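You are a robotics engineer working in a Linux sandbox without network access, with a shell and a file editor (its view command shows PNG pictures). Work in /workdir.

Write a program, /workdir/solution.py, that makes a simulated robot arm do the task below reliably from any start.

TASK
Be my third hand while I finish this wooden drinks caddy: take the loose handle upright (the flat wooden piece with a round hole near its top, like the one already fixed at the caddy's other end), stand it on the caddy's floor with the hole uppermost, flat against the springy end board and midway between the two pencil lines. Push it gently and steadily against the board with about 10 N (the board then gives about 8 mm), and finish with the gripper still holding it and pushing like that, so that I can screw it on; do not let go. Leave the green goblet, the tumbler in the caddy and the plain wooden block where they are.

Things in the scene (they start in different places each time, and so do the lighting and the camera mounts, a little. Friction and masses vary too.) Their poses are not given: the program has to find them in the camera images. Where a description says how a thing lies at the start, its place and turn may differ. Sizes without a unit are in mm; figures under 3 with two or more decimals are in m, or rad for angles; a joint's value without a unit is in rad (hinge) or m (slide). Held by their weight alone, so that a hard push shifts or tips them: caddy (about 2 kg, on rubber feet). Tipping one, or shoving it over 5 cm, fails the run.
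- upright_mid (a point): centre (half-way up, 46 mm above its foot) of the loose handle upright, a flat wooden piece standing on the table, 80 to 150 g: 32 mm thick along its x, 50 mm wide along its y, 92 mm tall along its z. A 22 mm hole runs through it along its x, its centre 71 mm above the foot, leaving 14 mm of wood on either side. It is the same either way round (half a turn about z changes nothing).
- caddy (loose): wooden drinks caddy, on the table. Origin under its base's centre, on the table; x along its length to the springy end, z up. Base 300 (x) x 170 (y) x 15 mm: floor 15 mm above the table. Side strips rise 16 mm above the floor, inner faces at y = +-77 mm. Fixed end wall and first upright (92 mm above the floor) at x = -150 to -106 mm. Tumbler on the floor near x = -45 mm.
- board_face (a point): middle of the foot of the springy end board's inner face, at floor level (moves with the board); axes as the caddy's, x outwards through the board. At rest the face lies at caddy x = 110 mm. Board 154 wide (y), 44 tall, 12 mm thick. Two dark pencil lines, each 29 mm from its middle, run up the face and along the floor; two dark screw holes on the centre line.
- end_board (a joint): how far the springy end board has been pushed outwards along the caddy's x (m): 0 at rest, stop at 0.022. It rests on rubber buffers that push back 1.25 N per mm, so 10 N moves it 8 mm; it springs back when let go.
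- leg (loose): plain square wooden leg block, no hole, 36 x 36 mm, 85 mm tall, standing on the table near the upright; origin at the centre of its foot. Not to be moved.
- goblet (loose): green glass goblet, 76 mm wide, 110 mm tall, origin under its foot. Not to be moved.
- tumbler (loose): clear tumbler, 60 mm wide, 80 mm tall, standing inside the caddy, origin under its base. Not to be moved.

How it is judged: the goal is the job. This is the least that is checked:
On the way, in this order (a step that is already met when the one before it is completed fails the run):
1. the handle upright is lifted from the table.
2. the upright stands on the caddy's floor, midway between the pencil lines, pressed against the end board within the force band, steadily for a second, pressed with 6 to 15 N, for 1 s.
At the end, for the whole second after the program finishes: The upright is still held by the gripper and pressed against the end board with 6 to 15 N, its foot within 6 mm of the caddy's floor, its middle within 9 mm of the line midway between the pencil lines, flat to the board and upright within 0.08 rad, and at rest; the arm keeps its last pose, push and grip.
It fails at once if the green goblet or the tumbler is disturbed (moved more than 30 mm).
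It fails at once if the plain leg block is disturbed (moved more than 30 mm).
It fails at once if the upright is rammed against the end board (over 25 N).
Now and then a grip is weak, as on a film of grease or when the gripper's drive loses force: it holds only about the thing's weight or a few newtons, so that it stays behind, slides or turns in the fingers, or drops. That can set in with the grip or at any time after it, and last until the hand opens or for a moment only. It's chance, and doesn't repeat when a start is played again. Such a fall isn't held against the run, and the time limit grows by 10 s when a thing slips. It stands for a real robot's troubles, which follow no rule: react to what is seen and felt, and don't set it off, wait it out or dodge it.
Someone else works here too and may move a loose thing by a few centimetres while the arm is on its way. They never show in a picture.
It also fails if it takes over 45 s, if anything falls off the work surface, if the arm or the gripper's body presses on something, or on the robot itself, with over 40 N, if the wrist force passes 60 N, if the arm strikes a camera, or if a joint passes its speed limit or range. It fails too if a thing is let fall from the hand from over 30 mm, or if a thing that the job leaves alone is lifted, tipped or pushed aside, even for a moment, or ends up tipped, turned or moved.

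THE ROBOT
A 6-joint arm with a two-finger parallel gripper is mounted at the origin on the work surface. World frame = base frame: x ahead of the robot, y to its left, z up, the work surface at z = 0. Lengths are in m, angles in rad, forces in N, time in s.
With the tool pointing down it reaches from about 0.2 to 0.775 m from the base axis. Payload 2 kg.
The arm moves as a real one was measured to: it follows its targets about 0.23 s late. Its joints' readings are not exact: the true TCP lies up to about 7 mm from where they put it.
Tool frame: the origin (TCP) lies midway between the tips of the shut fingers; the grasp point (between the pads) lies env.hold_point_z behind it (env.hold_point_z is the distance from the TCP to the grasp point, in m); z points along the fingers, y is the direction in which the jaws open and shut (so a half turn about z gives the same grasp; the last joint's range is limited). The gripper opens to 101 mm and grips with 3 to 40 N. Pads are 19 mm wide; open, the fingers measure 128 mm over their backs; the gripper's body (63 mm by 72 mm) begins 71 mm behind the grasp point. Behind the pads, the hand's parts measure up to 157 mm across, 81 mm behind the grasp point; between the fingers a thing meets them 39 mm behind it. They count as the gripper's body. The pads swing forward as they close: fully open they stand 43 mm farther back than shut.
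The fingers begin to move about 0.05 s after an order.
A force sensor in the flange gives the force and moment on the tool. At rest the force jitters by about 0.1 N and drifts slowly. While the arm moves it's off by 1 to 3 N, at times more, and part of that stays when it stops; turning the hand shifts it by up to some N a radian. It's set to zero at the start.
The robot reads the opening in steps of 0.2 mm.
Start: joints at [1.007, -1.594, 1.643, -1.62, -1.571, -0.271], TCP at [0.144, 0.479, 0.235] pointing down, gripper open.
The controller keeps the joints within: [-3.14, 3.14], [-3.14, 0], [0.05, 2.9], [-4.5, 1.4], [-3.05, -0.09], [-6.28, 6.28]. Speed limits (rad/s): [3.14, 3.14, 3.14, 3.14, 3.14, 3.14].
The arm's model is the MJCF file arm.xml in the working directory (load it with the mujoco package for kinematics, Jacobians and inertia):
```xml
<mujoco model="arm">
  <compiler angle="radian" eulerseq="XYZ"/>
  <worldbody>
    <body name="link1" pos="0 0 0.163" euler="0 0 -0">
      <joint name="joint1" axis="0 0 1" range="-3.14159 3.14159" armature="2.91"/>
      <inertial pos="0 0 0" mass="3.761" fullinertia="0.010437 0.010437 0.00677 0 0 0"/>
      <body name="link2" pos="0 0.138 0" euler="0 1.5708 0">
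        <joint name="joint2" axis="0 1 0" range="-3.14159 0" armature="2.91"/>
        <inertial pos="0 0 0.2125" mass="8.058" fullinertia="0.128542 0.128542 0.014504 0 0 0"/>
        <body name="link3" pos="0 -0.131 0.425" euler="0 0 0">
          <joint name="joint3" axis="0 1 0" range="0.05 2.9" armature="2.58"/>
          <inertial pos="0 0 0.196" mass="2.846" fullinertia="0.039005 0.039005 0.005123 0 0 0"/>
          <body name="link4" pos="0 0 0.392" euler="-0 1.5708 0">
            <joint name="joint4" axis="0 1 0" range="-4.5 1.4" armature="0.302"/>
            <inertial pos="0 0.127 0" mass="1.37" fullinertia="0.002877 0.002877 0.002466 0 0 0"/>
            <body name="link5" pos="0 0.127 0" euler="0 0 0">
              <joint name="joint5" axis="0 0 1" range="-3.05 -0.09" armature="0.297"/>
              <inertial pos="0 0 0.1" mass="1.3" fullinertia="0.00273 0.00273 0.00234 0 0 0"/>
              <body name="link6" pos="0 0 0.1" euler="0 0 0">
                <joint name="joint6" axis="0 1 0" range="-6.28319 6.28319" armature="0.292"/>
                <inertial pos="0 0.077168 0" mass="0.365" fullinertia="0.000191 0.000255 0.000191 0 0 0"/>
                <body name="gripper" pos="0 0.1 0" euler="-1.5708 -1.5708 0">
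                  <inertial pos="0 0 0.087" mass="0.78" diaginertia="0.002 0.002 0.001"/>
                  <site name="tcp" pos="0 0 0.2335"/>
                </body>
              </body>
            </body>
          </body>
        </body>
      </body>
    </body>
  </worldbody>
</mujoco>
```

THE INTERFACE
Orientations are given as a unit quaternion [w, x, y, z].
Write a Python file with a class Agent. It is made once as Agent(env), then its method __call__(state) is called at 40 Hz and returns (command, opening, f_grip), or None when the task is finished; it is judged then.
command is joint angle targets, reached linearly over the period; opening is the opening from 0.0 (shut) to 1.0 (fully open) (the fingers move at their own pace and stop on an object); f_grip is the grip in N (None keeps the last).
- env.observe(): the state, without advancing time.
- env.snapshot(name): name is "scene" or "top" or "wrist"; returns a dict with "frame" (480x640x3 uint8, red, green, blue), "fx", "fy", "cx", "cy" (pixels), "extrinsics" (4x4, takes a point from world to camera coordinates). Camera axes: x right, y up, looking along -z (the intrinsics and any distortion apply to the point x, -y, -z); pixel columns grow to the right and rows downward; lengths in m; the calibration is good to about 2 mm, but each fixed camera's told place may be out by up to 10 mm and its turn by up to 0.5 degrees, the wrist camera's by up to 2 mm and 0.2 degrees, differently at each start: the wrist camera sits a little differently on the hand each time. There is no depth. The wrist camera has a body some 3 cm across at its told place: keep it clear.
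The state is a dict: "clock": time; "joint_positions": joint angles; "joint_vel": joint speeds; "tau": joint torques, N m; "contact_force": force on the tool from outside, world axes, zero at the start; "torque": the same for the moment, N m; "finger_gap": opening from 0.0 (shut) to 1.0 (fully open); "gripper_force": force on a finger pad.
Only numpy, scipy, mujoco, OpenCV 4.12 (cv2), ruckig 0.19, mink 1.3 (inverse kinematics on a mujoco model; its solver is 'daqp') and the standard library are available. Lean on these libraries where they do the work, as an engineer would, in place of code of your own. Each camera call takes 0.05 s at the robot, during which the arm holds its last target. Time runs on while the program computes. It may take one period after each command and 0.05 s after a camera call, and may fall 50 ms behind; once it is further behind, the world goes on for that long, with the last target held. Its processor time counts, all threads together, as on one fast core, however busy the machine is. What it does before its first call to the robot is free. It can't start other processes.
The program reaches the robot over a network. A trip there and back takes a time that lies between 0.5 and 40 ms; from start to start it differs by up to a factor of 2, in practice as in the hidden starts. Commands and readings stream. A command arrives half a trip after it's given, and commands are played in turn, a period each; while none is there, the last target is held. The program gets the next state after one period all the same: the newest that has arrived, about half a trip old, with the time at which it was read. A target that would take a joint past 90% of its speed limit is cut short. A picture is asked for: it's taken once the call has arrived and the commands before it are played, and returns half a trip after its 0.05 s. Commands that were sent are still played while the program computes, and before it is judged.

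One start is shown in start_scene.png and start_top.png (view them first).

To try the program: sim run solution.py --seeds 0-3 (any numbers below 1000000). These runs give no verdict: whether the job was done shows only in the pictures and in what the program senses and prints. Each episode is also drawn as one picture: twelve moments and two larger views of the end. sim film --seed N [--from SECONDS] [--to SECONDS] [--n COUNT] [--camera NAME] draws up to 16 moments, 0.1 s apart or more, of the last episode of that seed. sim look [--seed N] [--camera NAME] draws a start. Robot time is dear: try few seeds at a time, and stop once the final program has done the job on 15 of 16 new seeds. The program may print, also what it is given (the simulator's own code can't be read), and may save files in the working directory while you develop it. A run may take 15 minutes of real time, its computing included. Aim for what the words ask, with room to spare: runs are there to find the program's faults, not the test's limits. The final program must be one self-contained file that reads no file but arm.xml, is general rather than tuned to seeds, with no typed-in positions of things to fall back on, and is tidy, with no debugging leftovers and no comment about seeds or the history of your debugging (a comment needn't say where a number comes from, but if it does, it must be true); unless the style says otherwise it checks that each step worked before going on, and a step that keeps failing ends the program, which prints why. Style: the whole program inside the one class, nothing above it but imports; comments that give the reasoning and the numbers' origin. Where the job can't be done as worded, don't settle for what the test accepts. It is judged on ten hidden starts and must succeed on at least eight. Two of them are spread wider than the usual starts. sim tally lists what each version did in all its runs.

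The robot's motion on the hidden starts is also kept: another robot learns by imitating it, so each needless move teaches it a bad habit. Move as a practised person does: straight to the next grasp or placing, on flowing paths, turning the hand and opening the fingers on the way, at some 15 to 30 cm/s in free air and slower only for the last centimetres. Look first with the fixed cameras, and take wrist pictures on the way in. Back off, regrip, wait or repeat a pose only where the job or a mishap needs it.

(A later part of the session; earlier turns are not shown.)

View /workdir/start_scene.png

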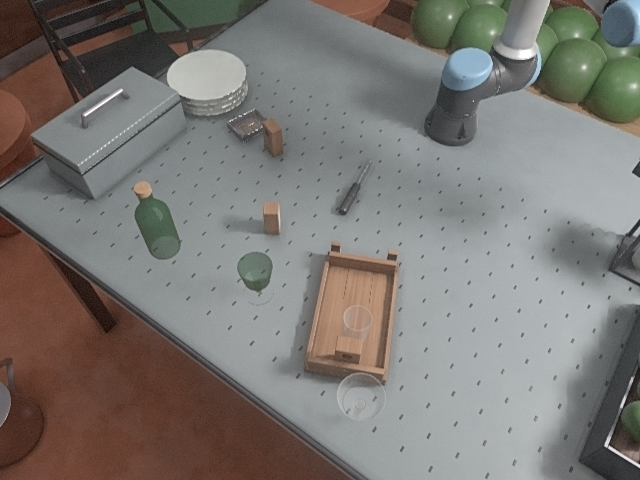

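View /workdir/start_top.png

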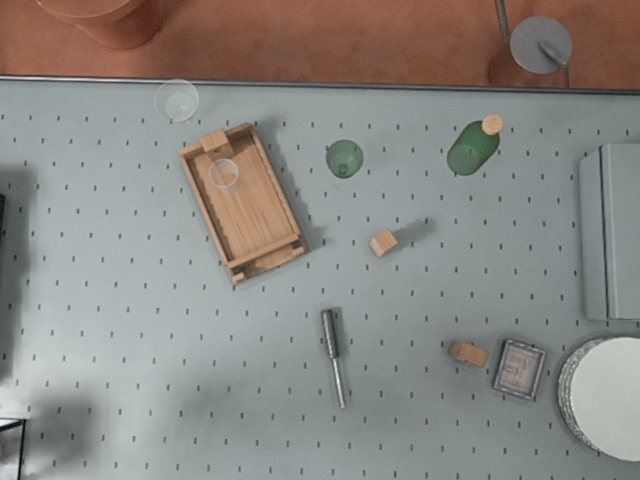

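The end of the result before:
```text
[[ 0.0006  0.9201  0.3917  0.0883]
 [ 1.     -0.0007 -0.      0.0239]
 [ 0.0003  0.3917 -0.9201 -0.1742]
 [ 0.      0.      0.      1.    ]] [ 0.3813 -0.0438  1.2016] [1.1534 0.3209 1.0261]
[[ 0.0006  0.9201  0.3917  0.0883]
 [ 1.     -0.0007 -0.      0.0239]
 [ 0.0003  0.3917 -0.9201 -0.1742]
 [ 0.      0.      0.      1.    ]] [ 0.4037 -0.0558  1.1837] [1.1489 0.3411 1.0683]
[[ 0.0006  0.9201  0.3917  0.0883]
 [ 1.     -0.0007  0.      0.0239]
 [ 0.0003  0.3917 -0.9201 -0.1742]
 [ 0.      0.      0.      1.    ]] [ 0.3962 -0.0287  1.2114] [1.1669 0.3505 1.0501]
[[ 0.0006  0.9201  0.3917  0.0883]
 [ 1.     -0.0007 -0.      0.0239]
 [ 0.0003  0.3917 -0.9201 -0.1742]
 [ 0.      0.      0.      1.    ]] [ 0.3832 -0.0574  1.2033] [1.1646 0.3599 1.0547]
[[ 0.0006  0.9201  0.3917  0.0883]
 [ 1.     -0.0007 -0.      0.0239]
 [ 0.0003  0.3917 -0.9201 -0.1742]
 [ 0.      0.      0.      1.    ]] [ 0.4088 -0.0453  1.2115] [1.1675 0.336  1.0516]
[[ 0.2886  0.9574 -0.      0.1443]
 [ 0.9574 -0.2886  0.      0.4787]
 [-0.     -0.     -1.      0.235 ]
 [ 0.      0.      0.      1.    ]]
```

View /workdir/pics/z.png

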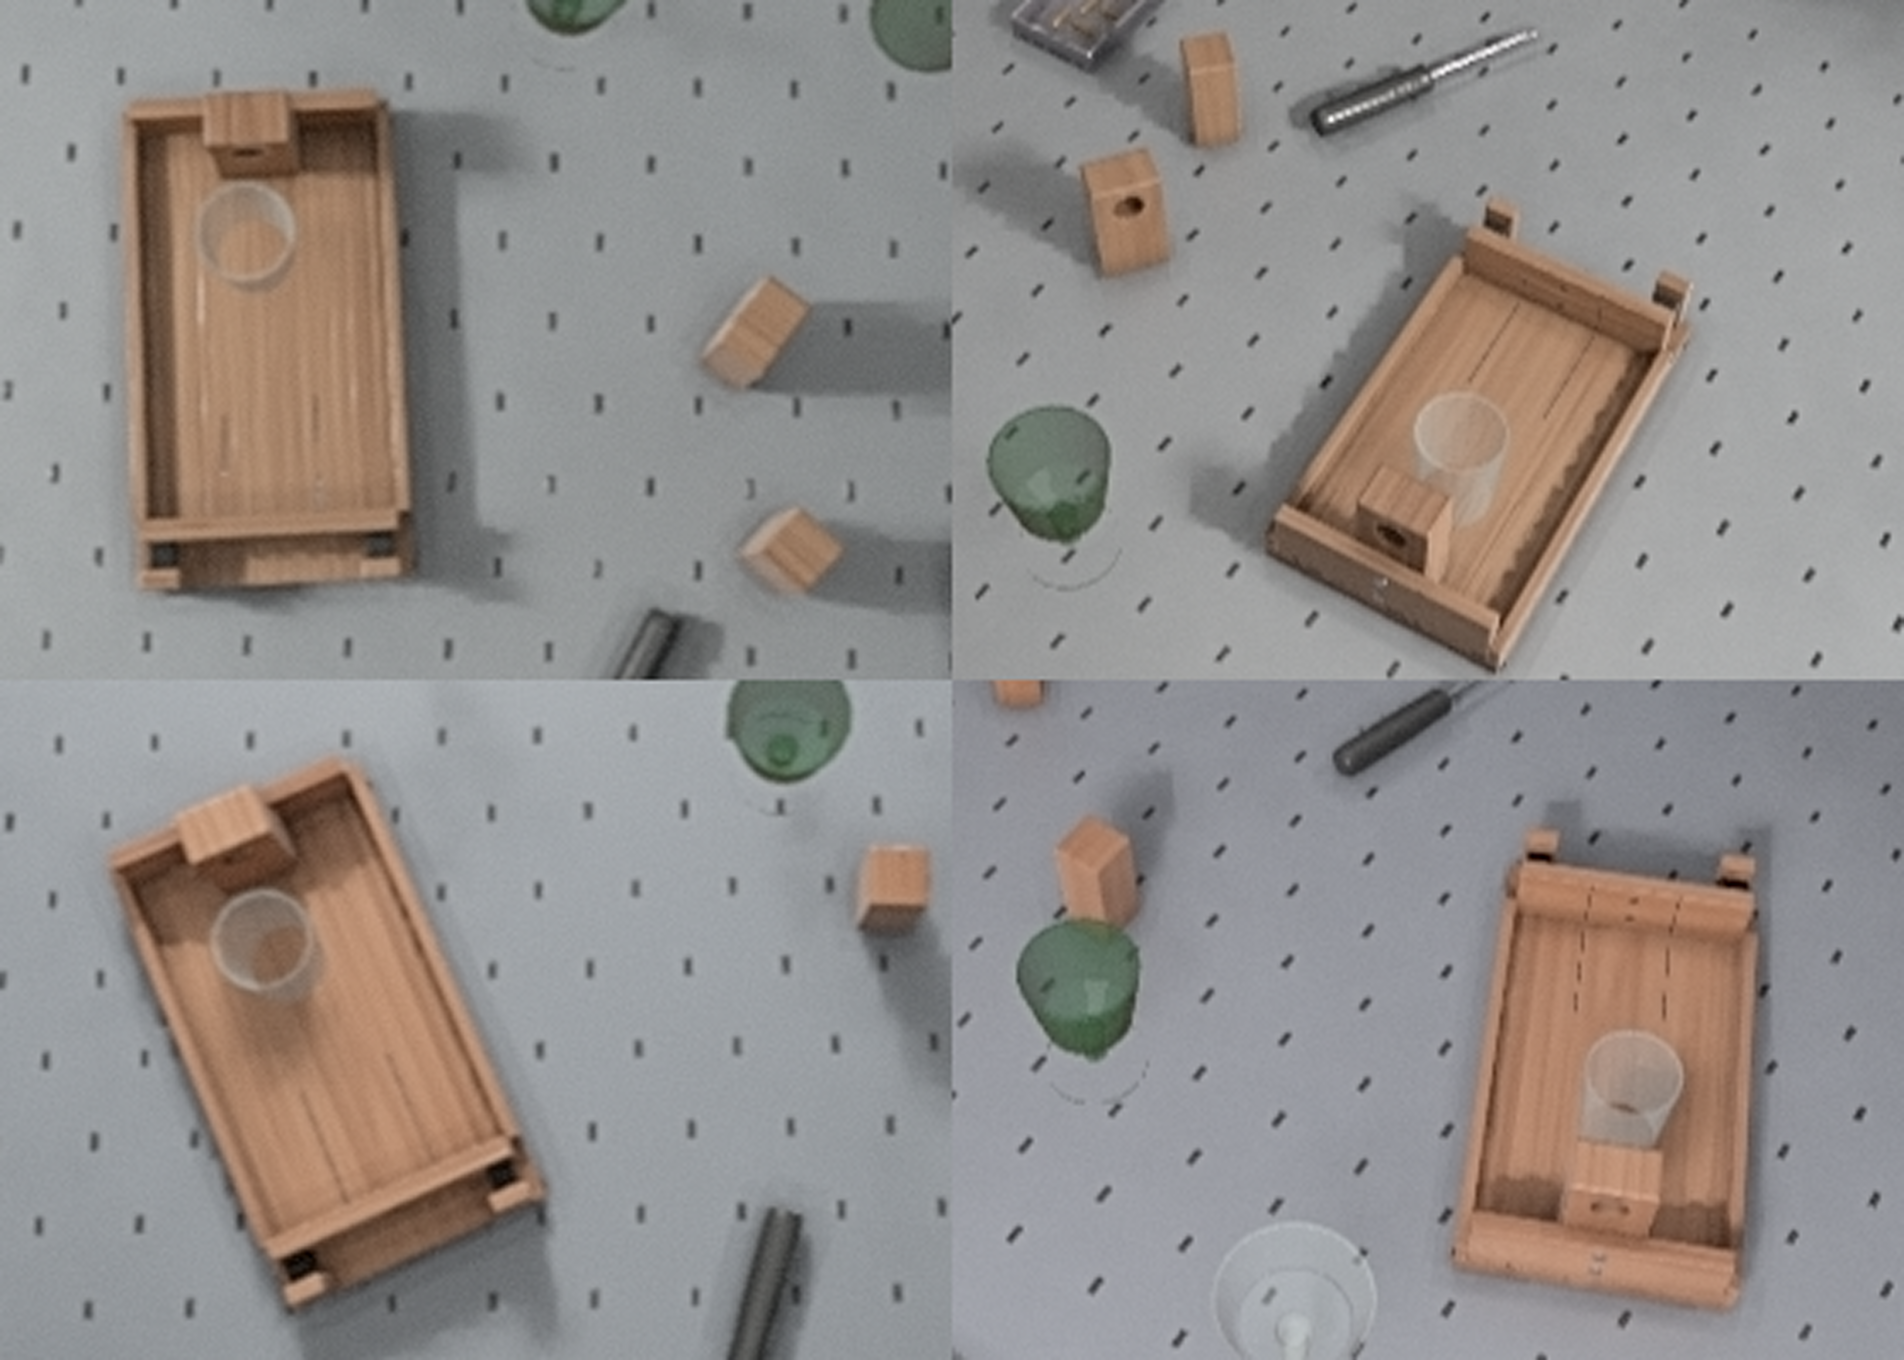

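```bash
cd /workdir; cat > z2.py <<'E'
import pickle,glob,cv2,numpy as np
fs=sorted(glob.glob('data/start*.pkl'))
D=[pickle.load(open(f,'rb')) for f in fs]
def wood(f):
    f=f.astype(np.float32); return (f[...,0]-f[...,2])/(f.sum(2)+30)
rows=[]
for i in (0,9,6):
    rows.append(np.hstack([cv2.applyColorMap(np.clip((wood(D[i][c]['frame'])+.08)/.4*255,0,255).astype(np.uint8),cv2.COLORMAP_TURBO) for c in ('top','scene','wrist')]))
cv2.imwrite('pics/z.png',np.vstack(rows))
for d in D:
    w=wood(d['top']['frame'])[130:400,100:520]
    print(np.round([np.percentile(w[w<.06],[1,50,99]),np.percentile(w[w>.06],[10,50,90])],3).ravel())
print(np.round(wood(D[4]['top']['frame'])[250,230:250],2)); print(D[4]['top']['frame'][250,232:244].T)
E
python z2.py
```

View /workdir/pics/z.png

```text
[-0.021 -0.017  0.023  0.096  0.153  0.18 ]
[-0.015 -0.012  0.025  0.118  0.167  0.208]
[-0.021 -0.017  0.023  0.116  0.163  0.2  ]
[-0.019 -0.014  0.027  0.105  0.141  0.175]
[-0.011 -0.008  0.032  0.096  0.138  0.163]
[-0.023 -0.018  0.028  0.098  0.135  0.167]
[-0.02  -0.016  0.025  0.108  0.149  0.167]
[-0.019 -0.014  0.027  0.099  0.138  0.164]
[-0.016 -0.011  0.029  0.096  0.142  0.171]
[-0.015 -0.011  0.028  0.097  0.142  0.179]
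[-0.017 -0.012  0.028  0.1    0.146  0.164]
[-0.02  -0.016  0.017  0.117  0.166  0.202]
[-0.014 -0.011  0.024  0.108  0.155  0.191]
[-0.022 -0.018  0.026  0.089  0.116  0.135]
[-0.019 -0.014  0.03   0.086  0.121  0.174]
[-0.021 -0.016  0.028  0.095  0.128  0.143]
[-0.   -0.01 -0.01 -0.    0.    0.01  0.03  0.06  0.08  0.1   0.1   0.12
  0.17  0.2   0.16  0.14  0.15  0.15  0.15  0.16]
[[149 151 149 152 153 168 170 172 170 138  91  74]
 [152 152 149 149 144 152 147 146 143 112  67  52]
 [152 152 148 146 137 140 131 126 123  93  50  36]]
```

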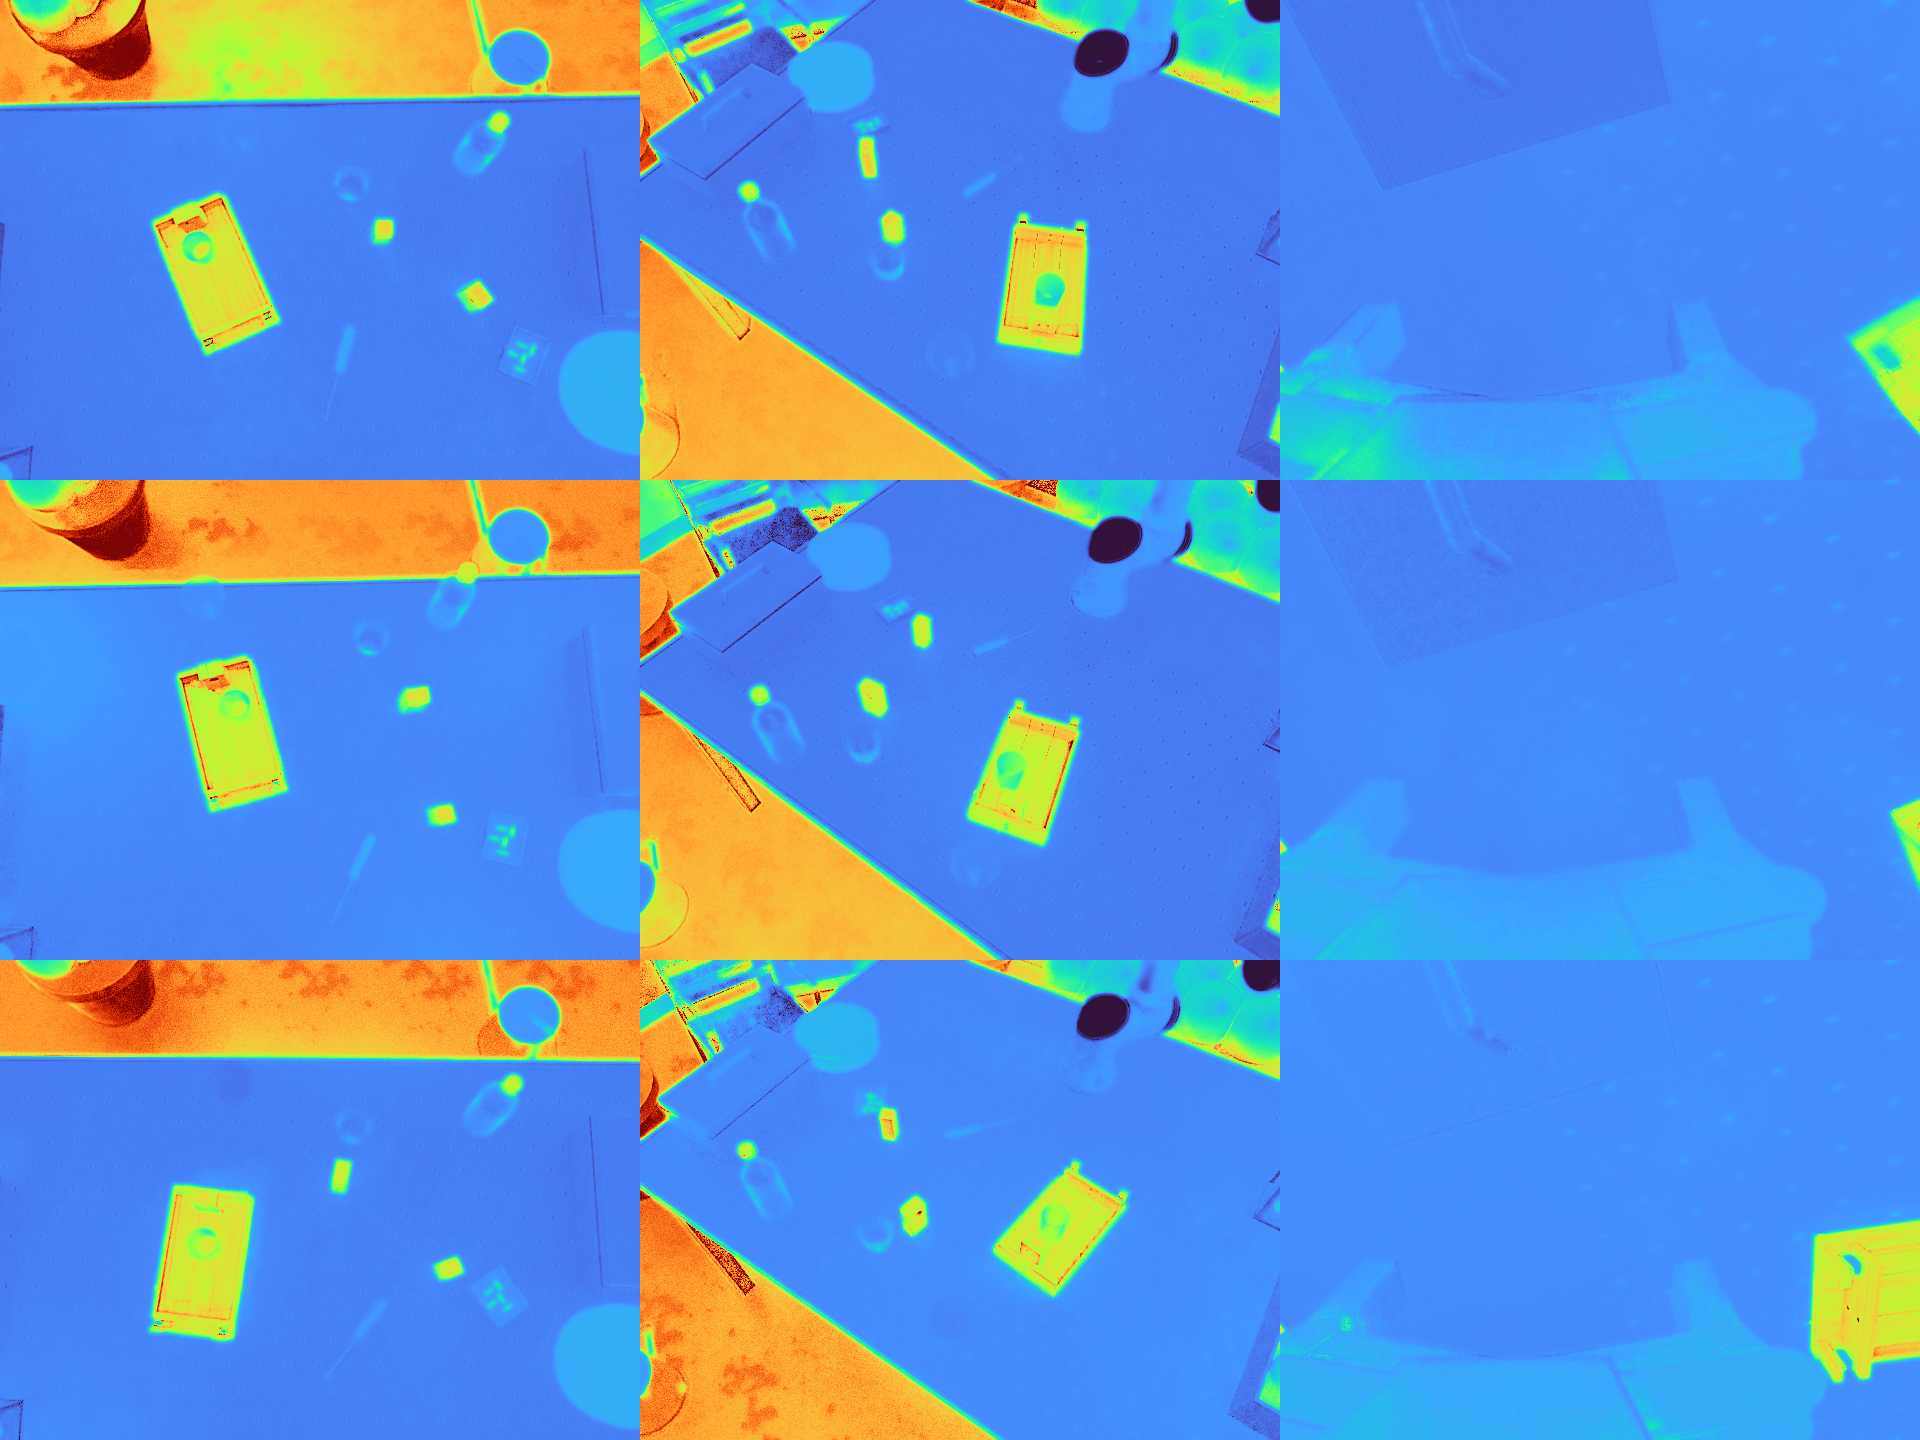

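```bash
cd /workdir; cat > vis.py <<'E'
import itertools
from types import SimpleNamespace
import cv2
import numpy as np
from scipy.spatial.transform import Rotation

class V:
    UPRIGHT = [(-16, 16, -25, 25, -46, 46)]
    LEG = [(-18, 18, -18, 18, 0, 85)]
    CADDY = [(-150, 150, -85, 85, 0, 15), (-150, 110, 77, 85, 15, 31), (-150, 110, -85, -77, 15, 31),
             (-150, -138, -85, 85, 15, 59), (-138, -106, -25, 25, 15, 107), (110, 122, -77, 77, 15, 59),
             (144, 152, 55, 77, 15, 59), (144, 152, -77, -55, 15, 59)]
    WOOD = 0.06
    def __init__(self):
        cv2.setNumThreads(1)
        self.shapes = {n: self.corners(b) for n, b in (("upright", self.UPRIGHT), ("leg", self.LEG), ("caddy", self.CADDY))}
    @staticmethod
    def corners(boxes):
        return np.array([list(itertools.product(b[0:2], b[2:4], b[4:6])) for b in boxes]) / 1000
    @staticmethod
    def frame(position, yaw=0.0):
        pose = np.eye(4)
        pose[:2, :2] = [[np.cos(yaw), -np.sin(yaw)], [np.sin(yaw), np.cos(yaw)]]
        pose[:3, 3] = position
        return pose
    @staticmethod
    def apply(pose, points):
        return np.asarray(points) @ pose[:3, :3].T + pose[:3, 3]
    def view(self, shot):
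        red, green, blue = cv2.split(shot["frame"].astype(np.float32))
        warmth = red - blue
        wood = (warmth > self.WOOD * (red + green + blue + 30)) & (red > green)
        return SimpleNamespace(rgb=shot["frame"], warmth=warmth, wood=wood.astype(np.float32), hidden=np.zeros(red.shape, np.uint8),
            focal=np.array([shot["fx"], -shot["fy"]]), centre=np.array([shot["cx"], shot["cy"]]), extrinsics=np.array(shot["extrinsics"]),
            eye=np.linalg.inv(shot["extrinsics"])[:3,3])
    def project(self, view, points):
        local = self.apply(view.extrinsics, points)
        return view.centre + view.focal * local[..., :2] / np.maximum(-local[..., 2:], 0.01)
    def unproject(self, view, pixels, height):
        flat = (np.asarray(pixels, float) - view.centre) / view.focal
        rays = np.c_[flat, -np.ones(len(flat))] @ view.extrinsics[:3, :3]
        return view.eye + rays * (height - view.eye[2]) / rays[:, 2:]
    @staticmethod
    def sample(image, pixels, outside=0):
        return cv2.remap(image, np.asarray(pixels, np.float32).reshape(len(pixels), -1, 2), None, cv2.INTER_LINEAR, borderValue=outside).reshape(pixels.shape[:-1])
    def paint(self, view, boxes, pose, mask=None):
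        mask = np.zeros_like(view.hidden) if mask is None else mask
        for box in self.project(view, self.apply(pose, boxes)):
            cv2.fillConvexPoly(mask, cv2.convexHull(np.round(box).astype(np.int32)), 255)
        return mask
    def outline(self, view, boxes, pose, count=150):
        pixels = self.project(view, self.apply(pose, boxes))
        ends, spans = [], []
        for box, flat in zip(boxes, pixels):
            hull = cv2.convexHull(flat.astype(np.float32), returnPoints=False).ravel()
            after = np.roll(hull, -1)
            ends.append(np.stack([box[hull], box[after]], 1))
            spans.append(flat[after] - flat[hull])
        ends, spans = np.concatenate(ends), np.concatenate(spans)
        lengths = np.linalg.norm(spans, axis=1) + 1e-9
        total = np.cumsum(lengths)
        count *= min(len(boxes), 3)
        along = (np.arange(count) + 0.5) / count * total[-1]
        edge = np.searchsorted(total, along)
        back = ((total[edge] - along) / lengths[edge])[:, None]
        points = ends[edge, 0] * back + ends[edge, 1] * (1 - back)
        normals = (spans[:, ::-1] * [1, -1] / lengths[:, None])[edge]
        flat = self.project(view, self.apply(pose, points))
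        blocked = self.paint(view, boxes, pose, view.hidden.copy())
        clear = (self.sample(blocked, flat + 2.5 * normals, 255) < 128) & (self.sample(view.hidden, flat - 4 * normals, 255) < 128)
        return points[clear], normals[clear], flat[clear]
    def edges(self, view, flat, normals, reach):
        steps = np.arange(-reach - 4, reach + 5)
        line = flat[:, None] + steps[:, None] * normals[:, None]
        warmth, wood = self.sample(view.warmth, line), self.sample(view.wood, line, 1)
        fall = warmth[:, 2:-6] + warmth[:, 3:-5] - warmth[:, 5:-3] - warmth[:, 6:-2]
        merit = fall * (wood[:, :-8] > 0.5) * (wood[:, 8:] < 0.5) * (1 - 0.5 * abs(steps[4:-4]) / reach)
        rows, best = np.arange(len(flat)), merit.argmax(1)
        mid = best.clip(1, 2 * reach - 1)
        a, b, c = (fall[rows, mid + k] for k in (-1, 0, 1))
        offset = mid - reach + np.clip(0.5 * (c - a) / np.maximum(2 * b - a - c, 1e-3), -1, 1)
        return offset, merit[rows, best] > 10
    def fit(self, views, boxes, pose, freedom, drift, reaches=(12, 8, 5, 4, 4)):
        pose, moved = pose.copy(), np.zeros(6 + 2 * len(views))
        prior = 1 / np.r_[freedom, np.repeat(drift, 2 * len(views))].clip(1e-6) ** 2
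        for reach in reaches:
            normal, rhs, errors = np.diag(prior), -prior * moved, []
            for k, view in enumerate(views):
                points, normals, flat = self.outline(view, boxes, pose)
                if len(points) < 10:
                    continue
                offset, found = self.edges(view, flat + moved[6 + 2 * k:8 + 2 * k], normals, reach)
                world = self.apply(pose, points)
                slope = ((self.project(view, world[:, None] + 1e-4 * np.eye(3)) - flat[:, None]) * normals[:, None]).sum(2) / 1e-4
                jacobian = np.zeros((len(points), len(moved)))
                jacobian[:, :3], jacobian[:, 3:6] = slope, np.cross(world - pose[:3, 3], slope)
                jacobian[:, 6 + 2 * k:8 + 2 * k] = normals
                weight = 0.2 * found / (1 + (offset / (0.3 * reach)) ** 2)
                normal += jacobian.T @ (jacobian * weight[:, None])
                rhs += jacobian.T @ (weight * offset)
                errors.append(np.where(found, offset, np.inf))
            step = np.linalg.solve(normal, rhs)
            moved += step
            pose[:3, 3] += step[:3]
            pose[:3, :3] = cv2.Rodrigues(step[3:6])[0] @ pose[:3, :3]
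        errors = np.concatenate(errors) if errors else np.array([np.inf])
        return SimpleNamespace(pose=pose, shifts=moved[6:].reshape(-1, 2), match=np.mean(1 / (1 + (errors / 1.5) ** 2)), n=len(errors), sd=np.sqrt(np.diag(np.linalg.inv(normal)))[:6],bias=np.median(errors))
    def find_caddy(self, top, scene):
        count, labels, stats, _ = cv2.connectedComponentsWithStats(top.wood.astype(np.uint8))
        fits = []
        for k in np.nonzero(stats[1:, 4] > 3000)[0] + 1:
            points = self.unproject(top, np.argwhere(labels == k)[::7, ::-1], 0.03)
            middle, size, angle = cv2.minAreaRect(points[:, :2].astype(np.float32))
            if not (0.25 < max(size) < 0.42 and 0.13 < min(size) < 0.28): continue
            yaw = np.radians(angle) + (np.pi / 2 if size[1] > size[0] else 0)
            for turn in (0, np.pi):
                fits.append(self.fit([top, scene], self.shapes["caddy"], self.frame([*middle, 0], yaw + turn), [.05, .05, 0, 0, 0, .3], 4, (20, 14, 8, 5, 4, 4)))
        return sorted(fits, key=lambda f: -f.match)
    def spots(self, views, caddy):
        axis = np.arange(-0.85, 0.85, 0.005)
        x, y = np.meshgrid(axis[axis > -0.1], axis)
        grid = np.stack([x, y, 0 * x], -1)
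        score = np.ones(x.shape)
        for view in views:
            wood = cv2.blur(view.wood * (self.paint(view, self.shapes["caddy"], caddy) == 0), (7, 7))
            score *= np.mean([self.sample(wood, self.project(view, grid + [0, 0, z])) for z in (0.015, 0.045, 0.075)], 0)
        score = cv2.GaussianBlur(score * (np.hypot(x, y) < 0.8), (0, 0), 1.5)
        out = []
        for _ in range(4):
            k = np.unravel_index(score.argmax(), score.shape)
            out.append((grid[k], score[k]))
            score[np.hypot(x - x[k], y - y[k]) < 0.04] = 0
        return out
E
cat > t1.py <<'E'
from vis import *
import pickle,glob,time
np.set_printoptions(precision=3,suppress=True,linewidth=200)
v=V();D=[pickle.load(open(f,'rb')) for f in sorted(glob.glob('data/start*.pkl'))]
yaw=lambda T:np.degrees(np.arctan2(T[1,0],T[0,0]))
tiles=[]
for i,d in enumerate(D):
    t=time.time();top,sc=v.view(d['top']),v.view(d['scene'])
    f=v.find_caddy(top,sc);c=f[0]
    top.centre+=c.shifts[0];sc.centre+=c.shifts[1]
    t1=time.time()
    print(i,c.pose[:2,3],'%.1f'%yaw(c.pose),np.array([x.match for x in f]),c.shifts.ravel(),'edge x',v.unproject(top,[[320,np.nonzero(top.wood[:115,320])[0].max()]],0)[0,0].round(3))
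    sp=v.spots([top,sc],c.pose);t2=time.time()
    print('   ',np.array([s for p,s in sp]))
    ob=[('caddy',c.pose)]
    for p,s in sp[:2]:
        u=max((v.fit([top,sc],v.shapes['upright'],v.frame(p+[0,0,.046],a),[.02,.02,0,0,0,1],1.5,(7,5,4,4)) for a in np.arange(4)*np.pi/4),key=lambda f:f.match)
        l=max((v.fit([top,sc],v.shapes['leg'],v.frame(p,a),[.02,.02,0,0,0,1],1.5,(7,5,4,4)) for a in np.arange(2)*np.pi/4),key=lambda f:f.match)
        print('   ',p,'up %.2f %.0f leg %.2f'%(u.match,yaw(u.pose),l.match),u.bias,l.bias)
        ob.append(('upright',u.pose) if u.match>l.match else ('leg',l.pose))
    print('    d',np.linalg.norm(sp[0][0]-sp[1][0]),'t',t1-t,t2-t1,time.time()-t2)
    if i in(0,4):
        for w,(y0,x0) in ((top,(150,120)),(sc,(130,190))):
            im=cv2.resize(w.rgb[:,:,::-1],None,fx=3,fy=3,interpolation=cv2.INTER_CUBIC)
            for n,T in ob:
                for q in v.outline(w,v.shapes[n],T,60 if n!='caddy' else 200)[2]: cv2.circle(im,tuple(np.round(q*3+1).astype(int)),1,(255,0,0),-1)
            tiles.append(im[y0*3:y0*3+700,x0*3:x0*3+1000])
cv2.imwrite('pics/z.png',np.vstack([np.hstack(tiles[:2]),np.hstack(tiles[2:])]))
E
OMP_NUM_THREADS=1 python t1.py
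```

View /workdir/pics/z.png

```text
0 [0.555 0.171] -157.1 [0.854 0.766] [-3.213  1.985 -4.059  1.977] edge x 0.957
    [0.959 0.949 0.098 0.076]
    [ 0.49 -0.37  0.  ] up 0.84 128 leg 0.62 -0.3927512615919113 0.1231667511165142
    [ 0.635 -0.185  0.   ] up 0.49 81 leg 0.79 -0.7678606510162354 -0.6461708545684814
    d 0.2350531854708633 t 0.07167482376098633 0.037990570068359375 0.09105968475341797
1 [0.502 0.2  ] 154.8 [0.82  0.723] [ 0.116 -3.966  2.436 -5.101] edge x 0.954
    [0.958 0.941 0.072 0.032]
    [ 0.525 -0.22   0.   ] up 0.98 38 leg 0.60 -0.11313954368233681 0.4569709599018097
    [ 0.465 -0.16   0.   ] up 0.55 146 leg 0.83 -0.6766067147254944 -0.4577053487300873
    d 0.08485281374238578 t 0.06004023551940918 0.04270672798156738 0.0852053165435791
2 [0.589 0.103] 158.9 [0.82 0.76] [ 0.688 -5.015  2.425  1.412] edge x 0.955
    [0.953 0.946 0.067 0.062]
    [ 0.655 -0.27   0.   ] up 0.98 139 leg 0.56 -0.0710337944328785 -0.3351838290691376
    [ 0.485 -0.24   0.   ] up 0.60 120 leg 0.93 -0.40825435519218445 -0.23650643974542618
    d 0.17262676501632063 t 0.06008458137512207 0.04584312438964844 0.08486318588256836
3 [0.513 0.238] 158.3 [0.797 0.703] [-0.025  1.096  1.322 -3.578] edge x 0.95
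    [0.968 0.924 0.065 0.047]
    [ 0.47  -0.285  0.   ] up 0.88 51 leg 0.66 -0.3588366061449051 0.509582906961441
    [ 0.645 -0.23   0.   ] up 0.56 -19 leg 0.80 -0.685112863779068 -0.6342089772224426
    d 0.18343936327844168 t 0.052164554595947266 0.041388511657714844 0.09390687942504883
4 [0.575 0.054] -175.6 [0.836 0.756] [ 2.549 -2.221 -0.974  1.7  ] edge x 0.952
    [0.957 0.922 0.071 0.052]
    [ 0.58 -0.25  0.  ] up 0.92 52 leg 0.56 -0.33691807091236115 0.17527928948402405
    [ 0.45 -0.27  0.  ] up 0.57 137 leg 0.85 -0.26949165761470795 -0.45538777112960815
    d 0.13152946437965918 t 0.053748369216918945 0.045679569244384766 0.09374618530273438
5 [0.577 0.15 ] 168.8 [0.84 0.75] [-0.77   0.867 -1.199 -2.052] edge x 0.954
    [0.965 0.913 0.096 0.046]
    [ 0.545 -0.25   0.   ] up 0.84 61 leg 0.73 -0.40243107080459595 0.08514142408967018
    [ 0.465 -0.225  0.   ] up 0.50 122 leg 0.86 -1.0 -0.37579305469989777
    d 0.08381527307120112 t 0.05629992485046387 0.041721343994140625 0.08584332466125488
6 [0.498 0.18 ] 173.8 [0.854 0.712] [ 1.475  3.187 -0.924  0.005] edge x 0.964
    [0.955 0.952 0.31  0.083]
    [ 0.49 -0.33  0.  ] up 0.56 118 leg 0.91 -0.2830039858818054 -0.4256818890571594
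    [ 0.675 -0.105  0.   ] up 0.95 80 leg 0.63 -0.20868291705846786 0.39622582495212555
    d 0.29129023327259035 t 0.05531001091003418 0.04203629493713379 0.08583307266235352
7 [0.567 0.158] 166.0 [0.811 0.706] [ 0.247 -1.518  3.441 -0.339] edge x 0.953
    [0.95  0.94  0.069 0.058]
    [ 0.515 -0.205  0.   ] up 0.80 11 leg 0.51 -0.48375508189201355 0.6288963556289673
    [ 0.625 -0.265  0.   ] up 0.52 121 leg 0.79 -0.4657536894083023 -0.42749540507793427
    d 0.12529964086141698 t 0.059461116790771484 0.0449674129486084 0.09454703330993652
8 [0.535 0.112] -165.5 [0.851 0.751] [ 2.953  0.131 -3.968  1.755] edge x 0.958
    [0.968 0.929 0.138 0.058]
    [ 0.6   -0.225  0.   ] up 0.91 83 leg 0.62 -0.2751902639865875 0.7143645882606506
    [ 0.435 -0.245  0.   ] up 0.49 -17 leg 0.80 -1.0 -0.7100407779216766
    d 0.16620770138594687 t 0.058159828186035156 0.044730424880981445 0.10037922859191895
9 [0.601 0.139] -165.8 [0.842 0.751] [ 1.873 -5.413  0.259 -2.126] edge x 0.954
    [0.979 0.941 0.213 0.081]
    [ 0.66 -0.25  0.  ] up 0.93 6 leg 0.59 -0.283624529838562 1.0
    [ 0.415 -0.295  0.   ] up 0.52 106 leg 0.91 -1.0 -0.3536892533302307
    d 0.24909837414162334 t 0.06172060966491699 0.04537153244018555 0.09850430488586426
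10 [0.602 0.076] 161.7 [0.858 0.762] [1.702 0.737 1.169 1.27 ] edge x 0.957
    [0.94  0.909 0.112 0.05 ]
    [ 0.655 -0.195  0.   ] up 0.51 135 leg 0.93 -0.011674257228150964 -0.32898297905921936
    [ 0.38  -0.205  0.   ] up 0.90 128 leg 0.62 -0.3758608251810074 -0.6262873113155365
    d 0.2751817581163404 t 0.060822248458862305 0.04430198669433594 0.07774758338928223
11 [0.514 0.166] 155.8 [0.855 0.718] [-2.299  0.404 -1.856  0.267] edge x 0.946
    [0.973 0.952 0.156 0.09 ]
    [ 0.595 -0.29   0.   ] up 0.51 119 leg 0.80 -1.180901050567627 -0.3361850529909134
    [ 0.575 -0.2    0.   ] up 0.97 132 leg 0.62 -0.17737842351198196 -0.47849318385124207
    d 0.09219544457292896 t 0.04269695281982422 0.043630123138427734 0.09697675704956055
12 [0.565 0.212] 163.2 [0.814 0.72 ] [-2.718 -0.725 -1.938  2.154] edge x 0.956
    [0.966 0.961 0.175 0.067]
    [ 0.55 -0.11  0.  ] up 0.86 100 leg 0.65 -0.4850780665874481 0.16587955504655838
    [ 0.61  -0.305  0.   ] up 0.52 -19 leg 0.84 -1.0 -0.6013095080852509
    d 0.20402205763103182 t 0.052179574966430664 0.03878140449523926 0.0814054012298584
13 [0.632 0.168] 167.5 [0.836 0.722] [-2.776 -6.001 -0.535  0.15 ] edge x 0.953
    [0.917 0.888 0.053 0.046]
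    [ 0.62 -0.24  0.  ] up 0.48 90 leg 0.77 -1.0 -0.6117704212665558
    [ 0.39 -0.17  0.  ] up 0.82 129 leg 0.57 -0.5908401310443878 -0.14225836843252182
    d 0.24041630560342636 t 0.052689552307128906 0.04625201225280762 0.09062671661376953
14 [0.618 0.242] -161.3 [0.857 0.72 ] [-0.618  0.266 -0.674  0.301] edge x 0.955
    [0.959 0.939 0.084 0.066]
    [ 0.415 -0.205  0.   ] up 0.92 8 leg 0.65 -0.2377745807170868 0.4595382958650589
    [ 0.595 -0.195  0.   ] up 0.45 100 leg 0.77 -1.939369022846222 -0.6359836459159851
    d 0.18027756377319964 t 0.05290365219116211 0.038791656494140625 0.09343957901000977
15 [0.578 0.114] 156.4 [0.828 0.724] [-1.554 -2.418 -0.207  1.972] edge x 0.951
    [0.956 0.933 0.074 0.034]
    [ 0.58  -0.125  0.   ] up 0.81 10 leg 0.56 -0.4516027718782425 0.8400297164916992
    [ 0.65  -0.205  0.   ] up 0.53 123 leg 0.80 -0.45468127727508545 -0.4597036838531494
    d 0.10630145812734659 t 0.058377981185913086 0.04430413246154785 0.09961843490600586
```

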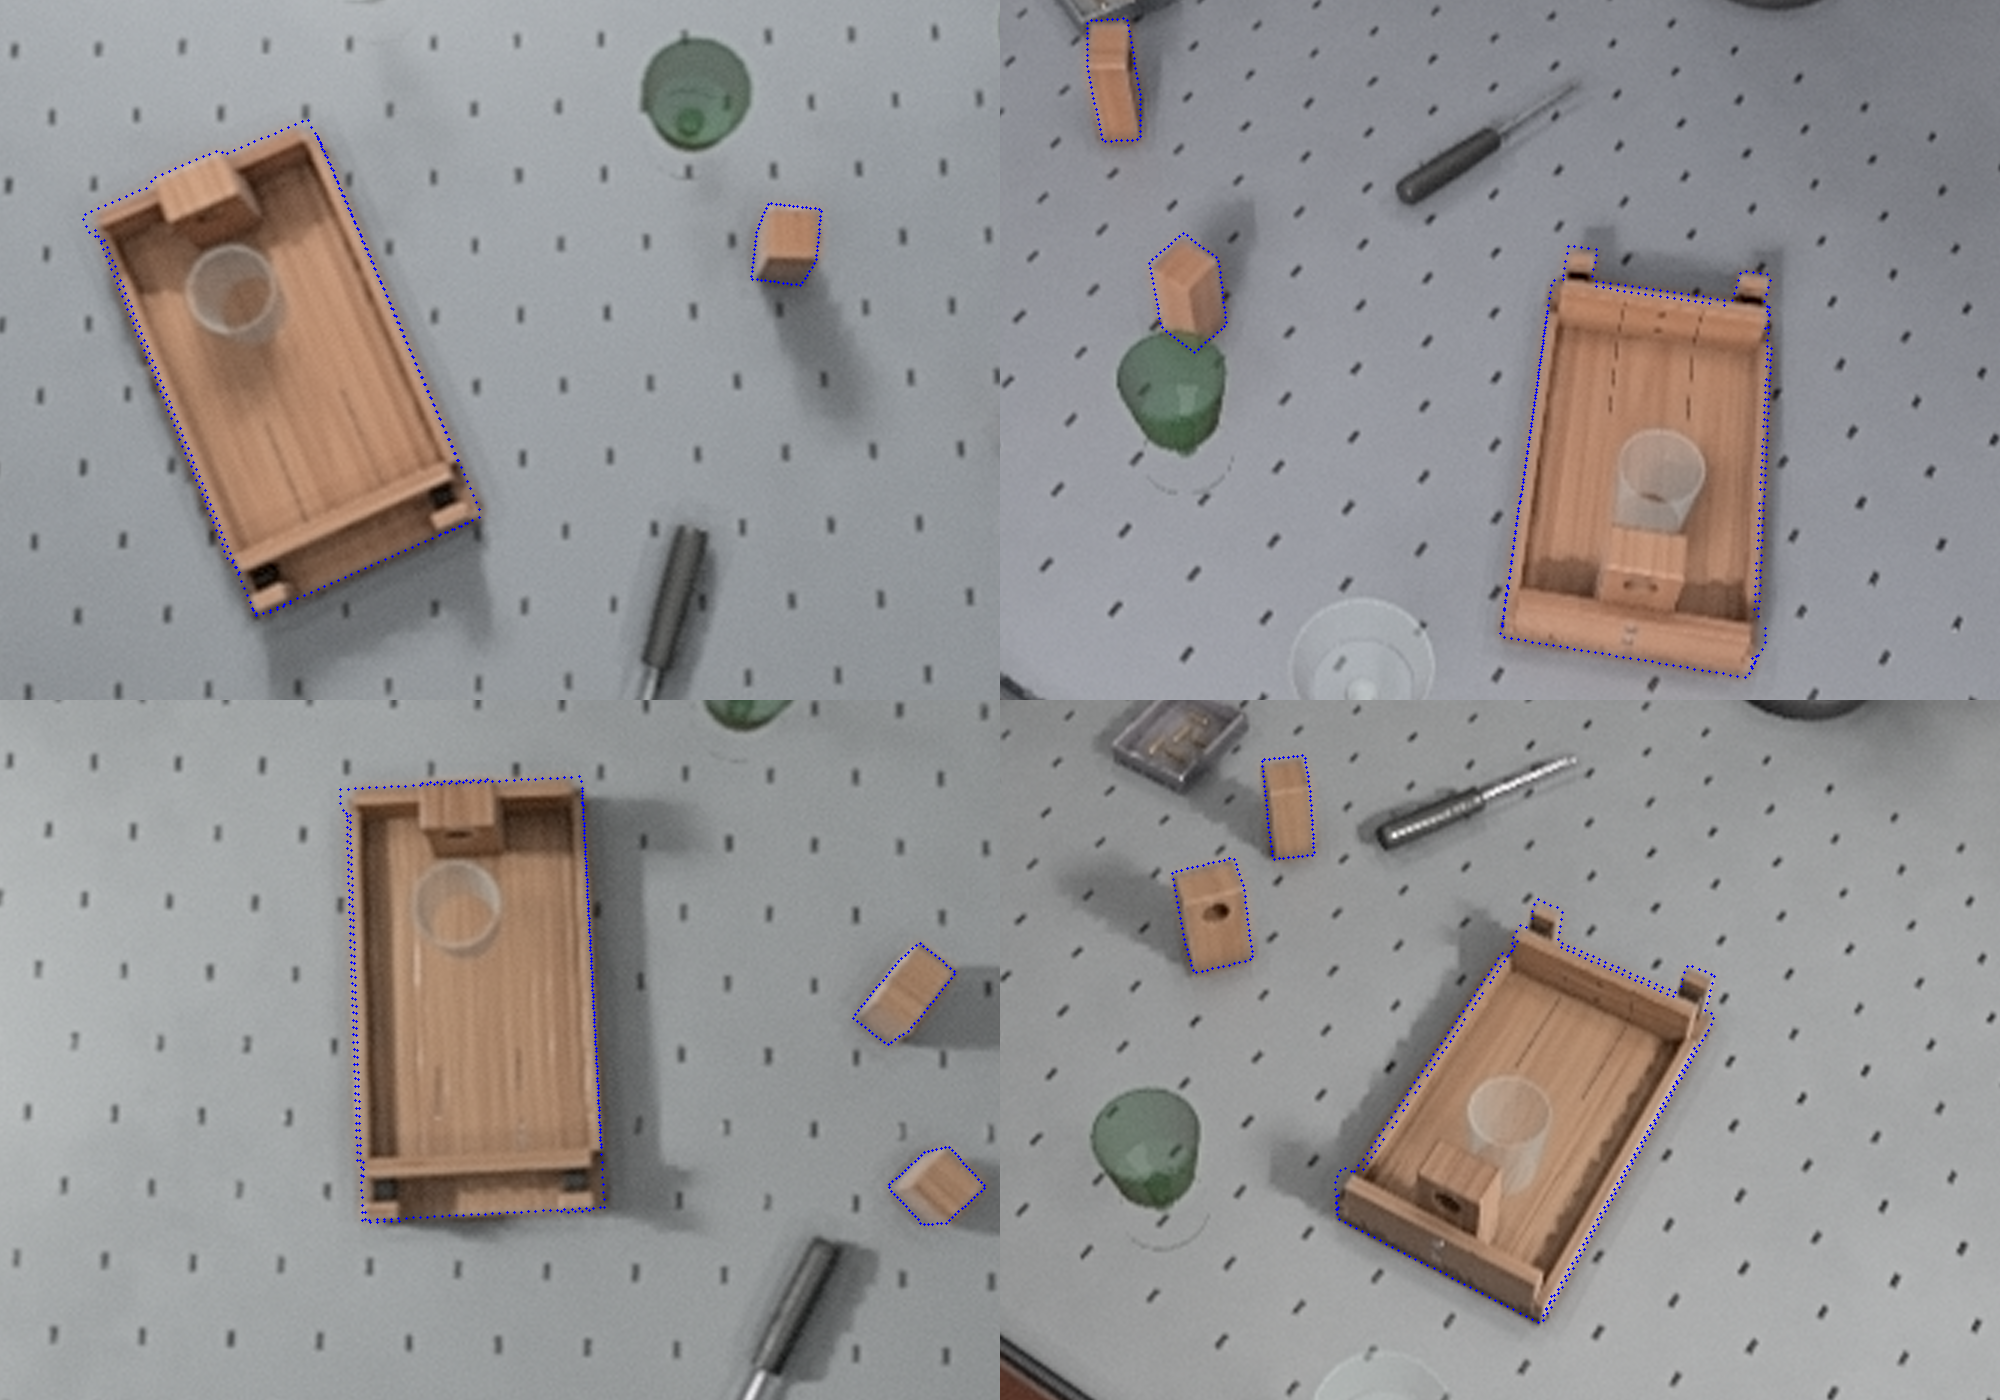

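```bash
cd /workdir; cat > ex_body.py <<'E'
import mujoco, mink, ruckig, pickle, time
class Agent(V):
    DT=0.025
    def __init__(s, env):
        V.__init__(s); s.env=env
        s.model=mujoco.MjModel.from_xml_path('arm.xml'); s.data=mujoco.MjData(s.model)
        s.cfg=mink.Configuration(s.model); s.task=mink.FrameTask('tcp','site',1.0,0.3)
        s.strokes=[]; s.t=0; s.opening=1.0; s.grip=40; s.log=[]; s.pics=[]; s.gen=s.job(); s.tag=''
    def fk(s,q):
        s.data.qpos[:]=q; mujoco.mj_kinematics(s.model,s.data)
        T=np.eye(4);T[:3,:3]=s.data.site_xmat[0].reshape(3,3);T[:3,3]=s.data.site_xpos[0];return T
    def move(s,goal,v=.25,a=.8):
        d=np.array(goal,float)-s.goal; L=max(np.linalg.norm(d[:3]),abs(d[3])*.2,1e-6)
        i=ruckig.InputParameter(1);i.target_position=[L];i.max_velocity=[v];i.max_acceleration=[a];i.max_jerk=[6]
        tr=ruckig.Trajectory(1);ruckig.Ruckig(1).calculate(i,tr)
        s.strokes.append((s.t,tr,d,L)); s.goal=s.goal+d; return tr.duration
    def wait(s,T):
        for _ in range(int(T/s.DT)+1): yield
    def snap(s,n='wrist'):
        p=s.env.snapshot(n); s.pics.append((s.tag,n,s.st,p,s.env.observe())); return s.view(p)
    def __call__(s,st):
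        s.st=st
        if s.t==0:
            s.cfg.update(st['joint_positions']);T=s.fk(st['joint_positions']); s.goal=np.r_[T[:3,3],np.arctan2(T[1,0],T[0,0])]
        if next(s.gen,1)==1:
            pickle.dump((s.log,s.pics),open('/workdir/data/ex.pkl','wb')); return None
        s.t+=s.DT
        u=s.goal.copy()
        for t0,tr,d,L in s.strokes: u-=d*(1-tr.at_time(min(s.t-t0,tr.duration))[0][0]/L)
        T=s.frame(u[:3],u[3])@np.diag([1,-1,-1,1.]); s.task.set_target(mink.SE3.from_matrix(T))
        for _ in range(2): s.cfg.integrate_inplace(mink.solve_ik(s.cfg,[s.task],1.0,'daqp',1e-8,limits=[]),1.0)
        s.log.append((s.tag,st,u,s.fk(st['joint_positions']),s.cfg.q.copy(),s.opening))
        return s.cfg.q.copy(),s.opening,s.grip
    def job(v):
        top,sc=v.snap('top'),v.snap('scene')
        c=v.find_caddy(top,sc)[0];top.centre+=c.shifts[0];sc.centre+=c.shifts[1]
        u=max((v.fit([top,sc],v.shapes['upright'],v.frame(p+[0,0,.046],a),[.02,.02,0,0,0,1],1.5,(7,5,4,4)) for a in np.arange(4)*np.pi/4 for p,_ in v.spots([top,sc],c.pose)[:2]),key=lambda f:f.match)
        Y=lambda T:np.arctan2(T[1,0],T[0,0]); w=lambda a:(a+np.pi/2)%np.pi-np.pi/2
        print(u.pose,c.pose)
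        v.tag='go';T=v.move([*u.pose[:2,3],.15,w(Y(u.pose))])
        yield from v.wait(T-1.2)
        for k in range(5):
            v.snap(); yield from v.wait(.35)
        v.opening=.75
        v.tag='hover';yield from v.wait(.5)
        f=v.fit([v.snap()],v.shapes['upright'],u.pose,[.02,.02,.003,0,0,.3],0,(30,20,12,6,4,4));print(f)
        v.snap('top');v.snap('scene')
        v.tag='down';T=v.move([*f.pose[:2,3],f.pose[2,3]+.004,w(Y(f.pose))],.1)
        for k in range(4):
            yield from v.wait(.4); v.snap()
        v.tag='close';v.opening=0;yield from v.wait(1.2);v.snap()
        z0=v.goal[2]
        v.tag='lift';T=v.move(v.goal+[0,0,.11,0],.15)
        for k in range(3):
            yield from v.wait(.3); v.snap()
        v.tag='carry';T=v.move([*v.apply(c.pose,[.075,0,0])[:2],v.goal[2],w(Y(c.pose))])
        for k in range(6):
            yield from v.wait((T+.5)/6); w_=v.snap()
        w_.hidden[400:]=255;w_.hidden[200:,120:420]=255
        f=v.fit([w_],v.shapes['caddy'],c.pose,[.02,.02,.003,0,0,.1],0,(30,20,12,6,4,4));print(f)
        v.tag='lower';T=v.move([*v.apply(f.pose,[.080,0,0])[:2],z0+.015+.008,w(Y(f.pose))],.1)
        for k in range(4):
            yield from v.wait((T+.5)/4); v.snap()
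        v.tag='touch';f0=v.st['contact_force'].copy()
        for k in range(200):
            v.goal[2]-=.003*v.DT; yield
            if v.st['contact_force'][2]-f0[2]>3: break
        v.tag='rest';yield from v.wait(.6)
        v.tag='up'
        for k in range(100):
            v.goal[2]+=.002*v.DT; yield
            if v.st['contact_force'][2]-f0[2]<2: break
        yield from v.wait(.5);v.snap()
        v.tag='push';f0=v.st['contact_force'].copy();n=f.pose[:3,0]
        for k in range(200):
            v.goal[:3]+=n*.01*v.DT; yield
            if (v.st['contact_force']-f0)@n<-7.5: break
        v.tag='hold';yield from v.wait(1);v.snap();yield from v.wait(3);v.snap();v.snap('top');v.snap('scene')
E
cat vis.py ex_body.py > ex.py; sim run ex.py --seeds 4; ls pics
```

```text
seed 4: ran (27.99 s, 0.22 s of it while the program computed)
  peaks (forces smoothed over 0.04 s; joint_speed as a share of its limit): {'wrist_N': 10.48, 'joint_speed': 0.36}
  printed:
    [[ 6.31696974e-01 -7.75215411e-01  7.58145216e-11  4.72524394e-01]
     [ 7.75215411e-01  6.31696974e-01  9.87542162e-11 -2.79465279e-01]
     [-1.24447594e-10 -3.61015400e-12  1.00000000e+00  4.59999997e-02]
     [ 0.00000000e+00  0.00000000e+00  0.00000000e+00  1.00000000e+00]] [[-9.29352604e-01 -3.69193360e-01  7.16689835e-11  5.13880210e-01]
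     [ 3.69193360e-01 -9.29352604e-01  1.16245221e-11  2.39195427e-01]
     [ 6.23140601e-11  3.72629927e-11  1.00000000e+00 -5.22898668e-10]
     [ 0.00000000e+00  0.00000000e+00  0.00000000e+00  1.00000000e+00]]
    namespace(pose=array([[ 5.86231824e-01, -8.10143350e-01,  9.99129545e-11,
             4.75135162e-01],
           [ 8.10143350e-01,  5.86231824e-01,  3.79067027e-10,
            -2.88076279e-01],
           [-3.65670785e-10, -1.41277339e-10,  1.00000000e+00,
             4.57385202e-02],
           [ 0.00000000e+00,  0.00000000e+00,  0.00000000e+00,
             1.00000000e+00]]), shifts=array([[3.56083836e-13, 5.25366704e-13]]), match=np.float64(0.9236738317322418), n=150, sd=array([3.82429593e-04, 3.26368690e-04, 1.11878085e-03, 9.99999990e-07,
           9.99999991e-07, 1.15372501e-02]), bias=np.float64(-0.12164609506726265))
    namespace(pose=array([[-9.29534251e-01, -3.68735781e-01,  5.54995987e-11,
             5.13172938e-01],
           [ 3.68735781e-01, -9.29534251e-01,  9.13938658e-12,
             2.37412252e-01],
           [ 4.82187590e-11,  2.89600607e-11,  1.00000000e+00,
             3.36874040e-03],
           [ 0.00000000e+00,  0.00000000e+00,  0.00000000e+00,
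             1.00000000e+00]]), shifts=array([[3.33337864e-15, 9.57991024e-14]]), match=np.float64(0.9744098220537974), n=38, sd=array([1.85912678e-02, 7.37857468e-03, 8.79861208e-04, 1.00000000e-06,
           9.99999999e-07, 6.81376027e-03]), bias=np.float64(0.15975724160671234))
seed 4 drawn, picture: /workdir/pics/film_17_4.png
1 run
film_17_4.png
look_1.png
look_2.png
look_3.png
look_4.png
m_scene.png
m_top.png
z.png
```

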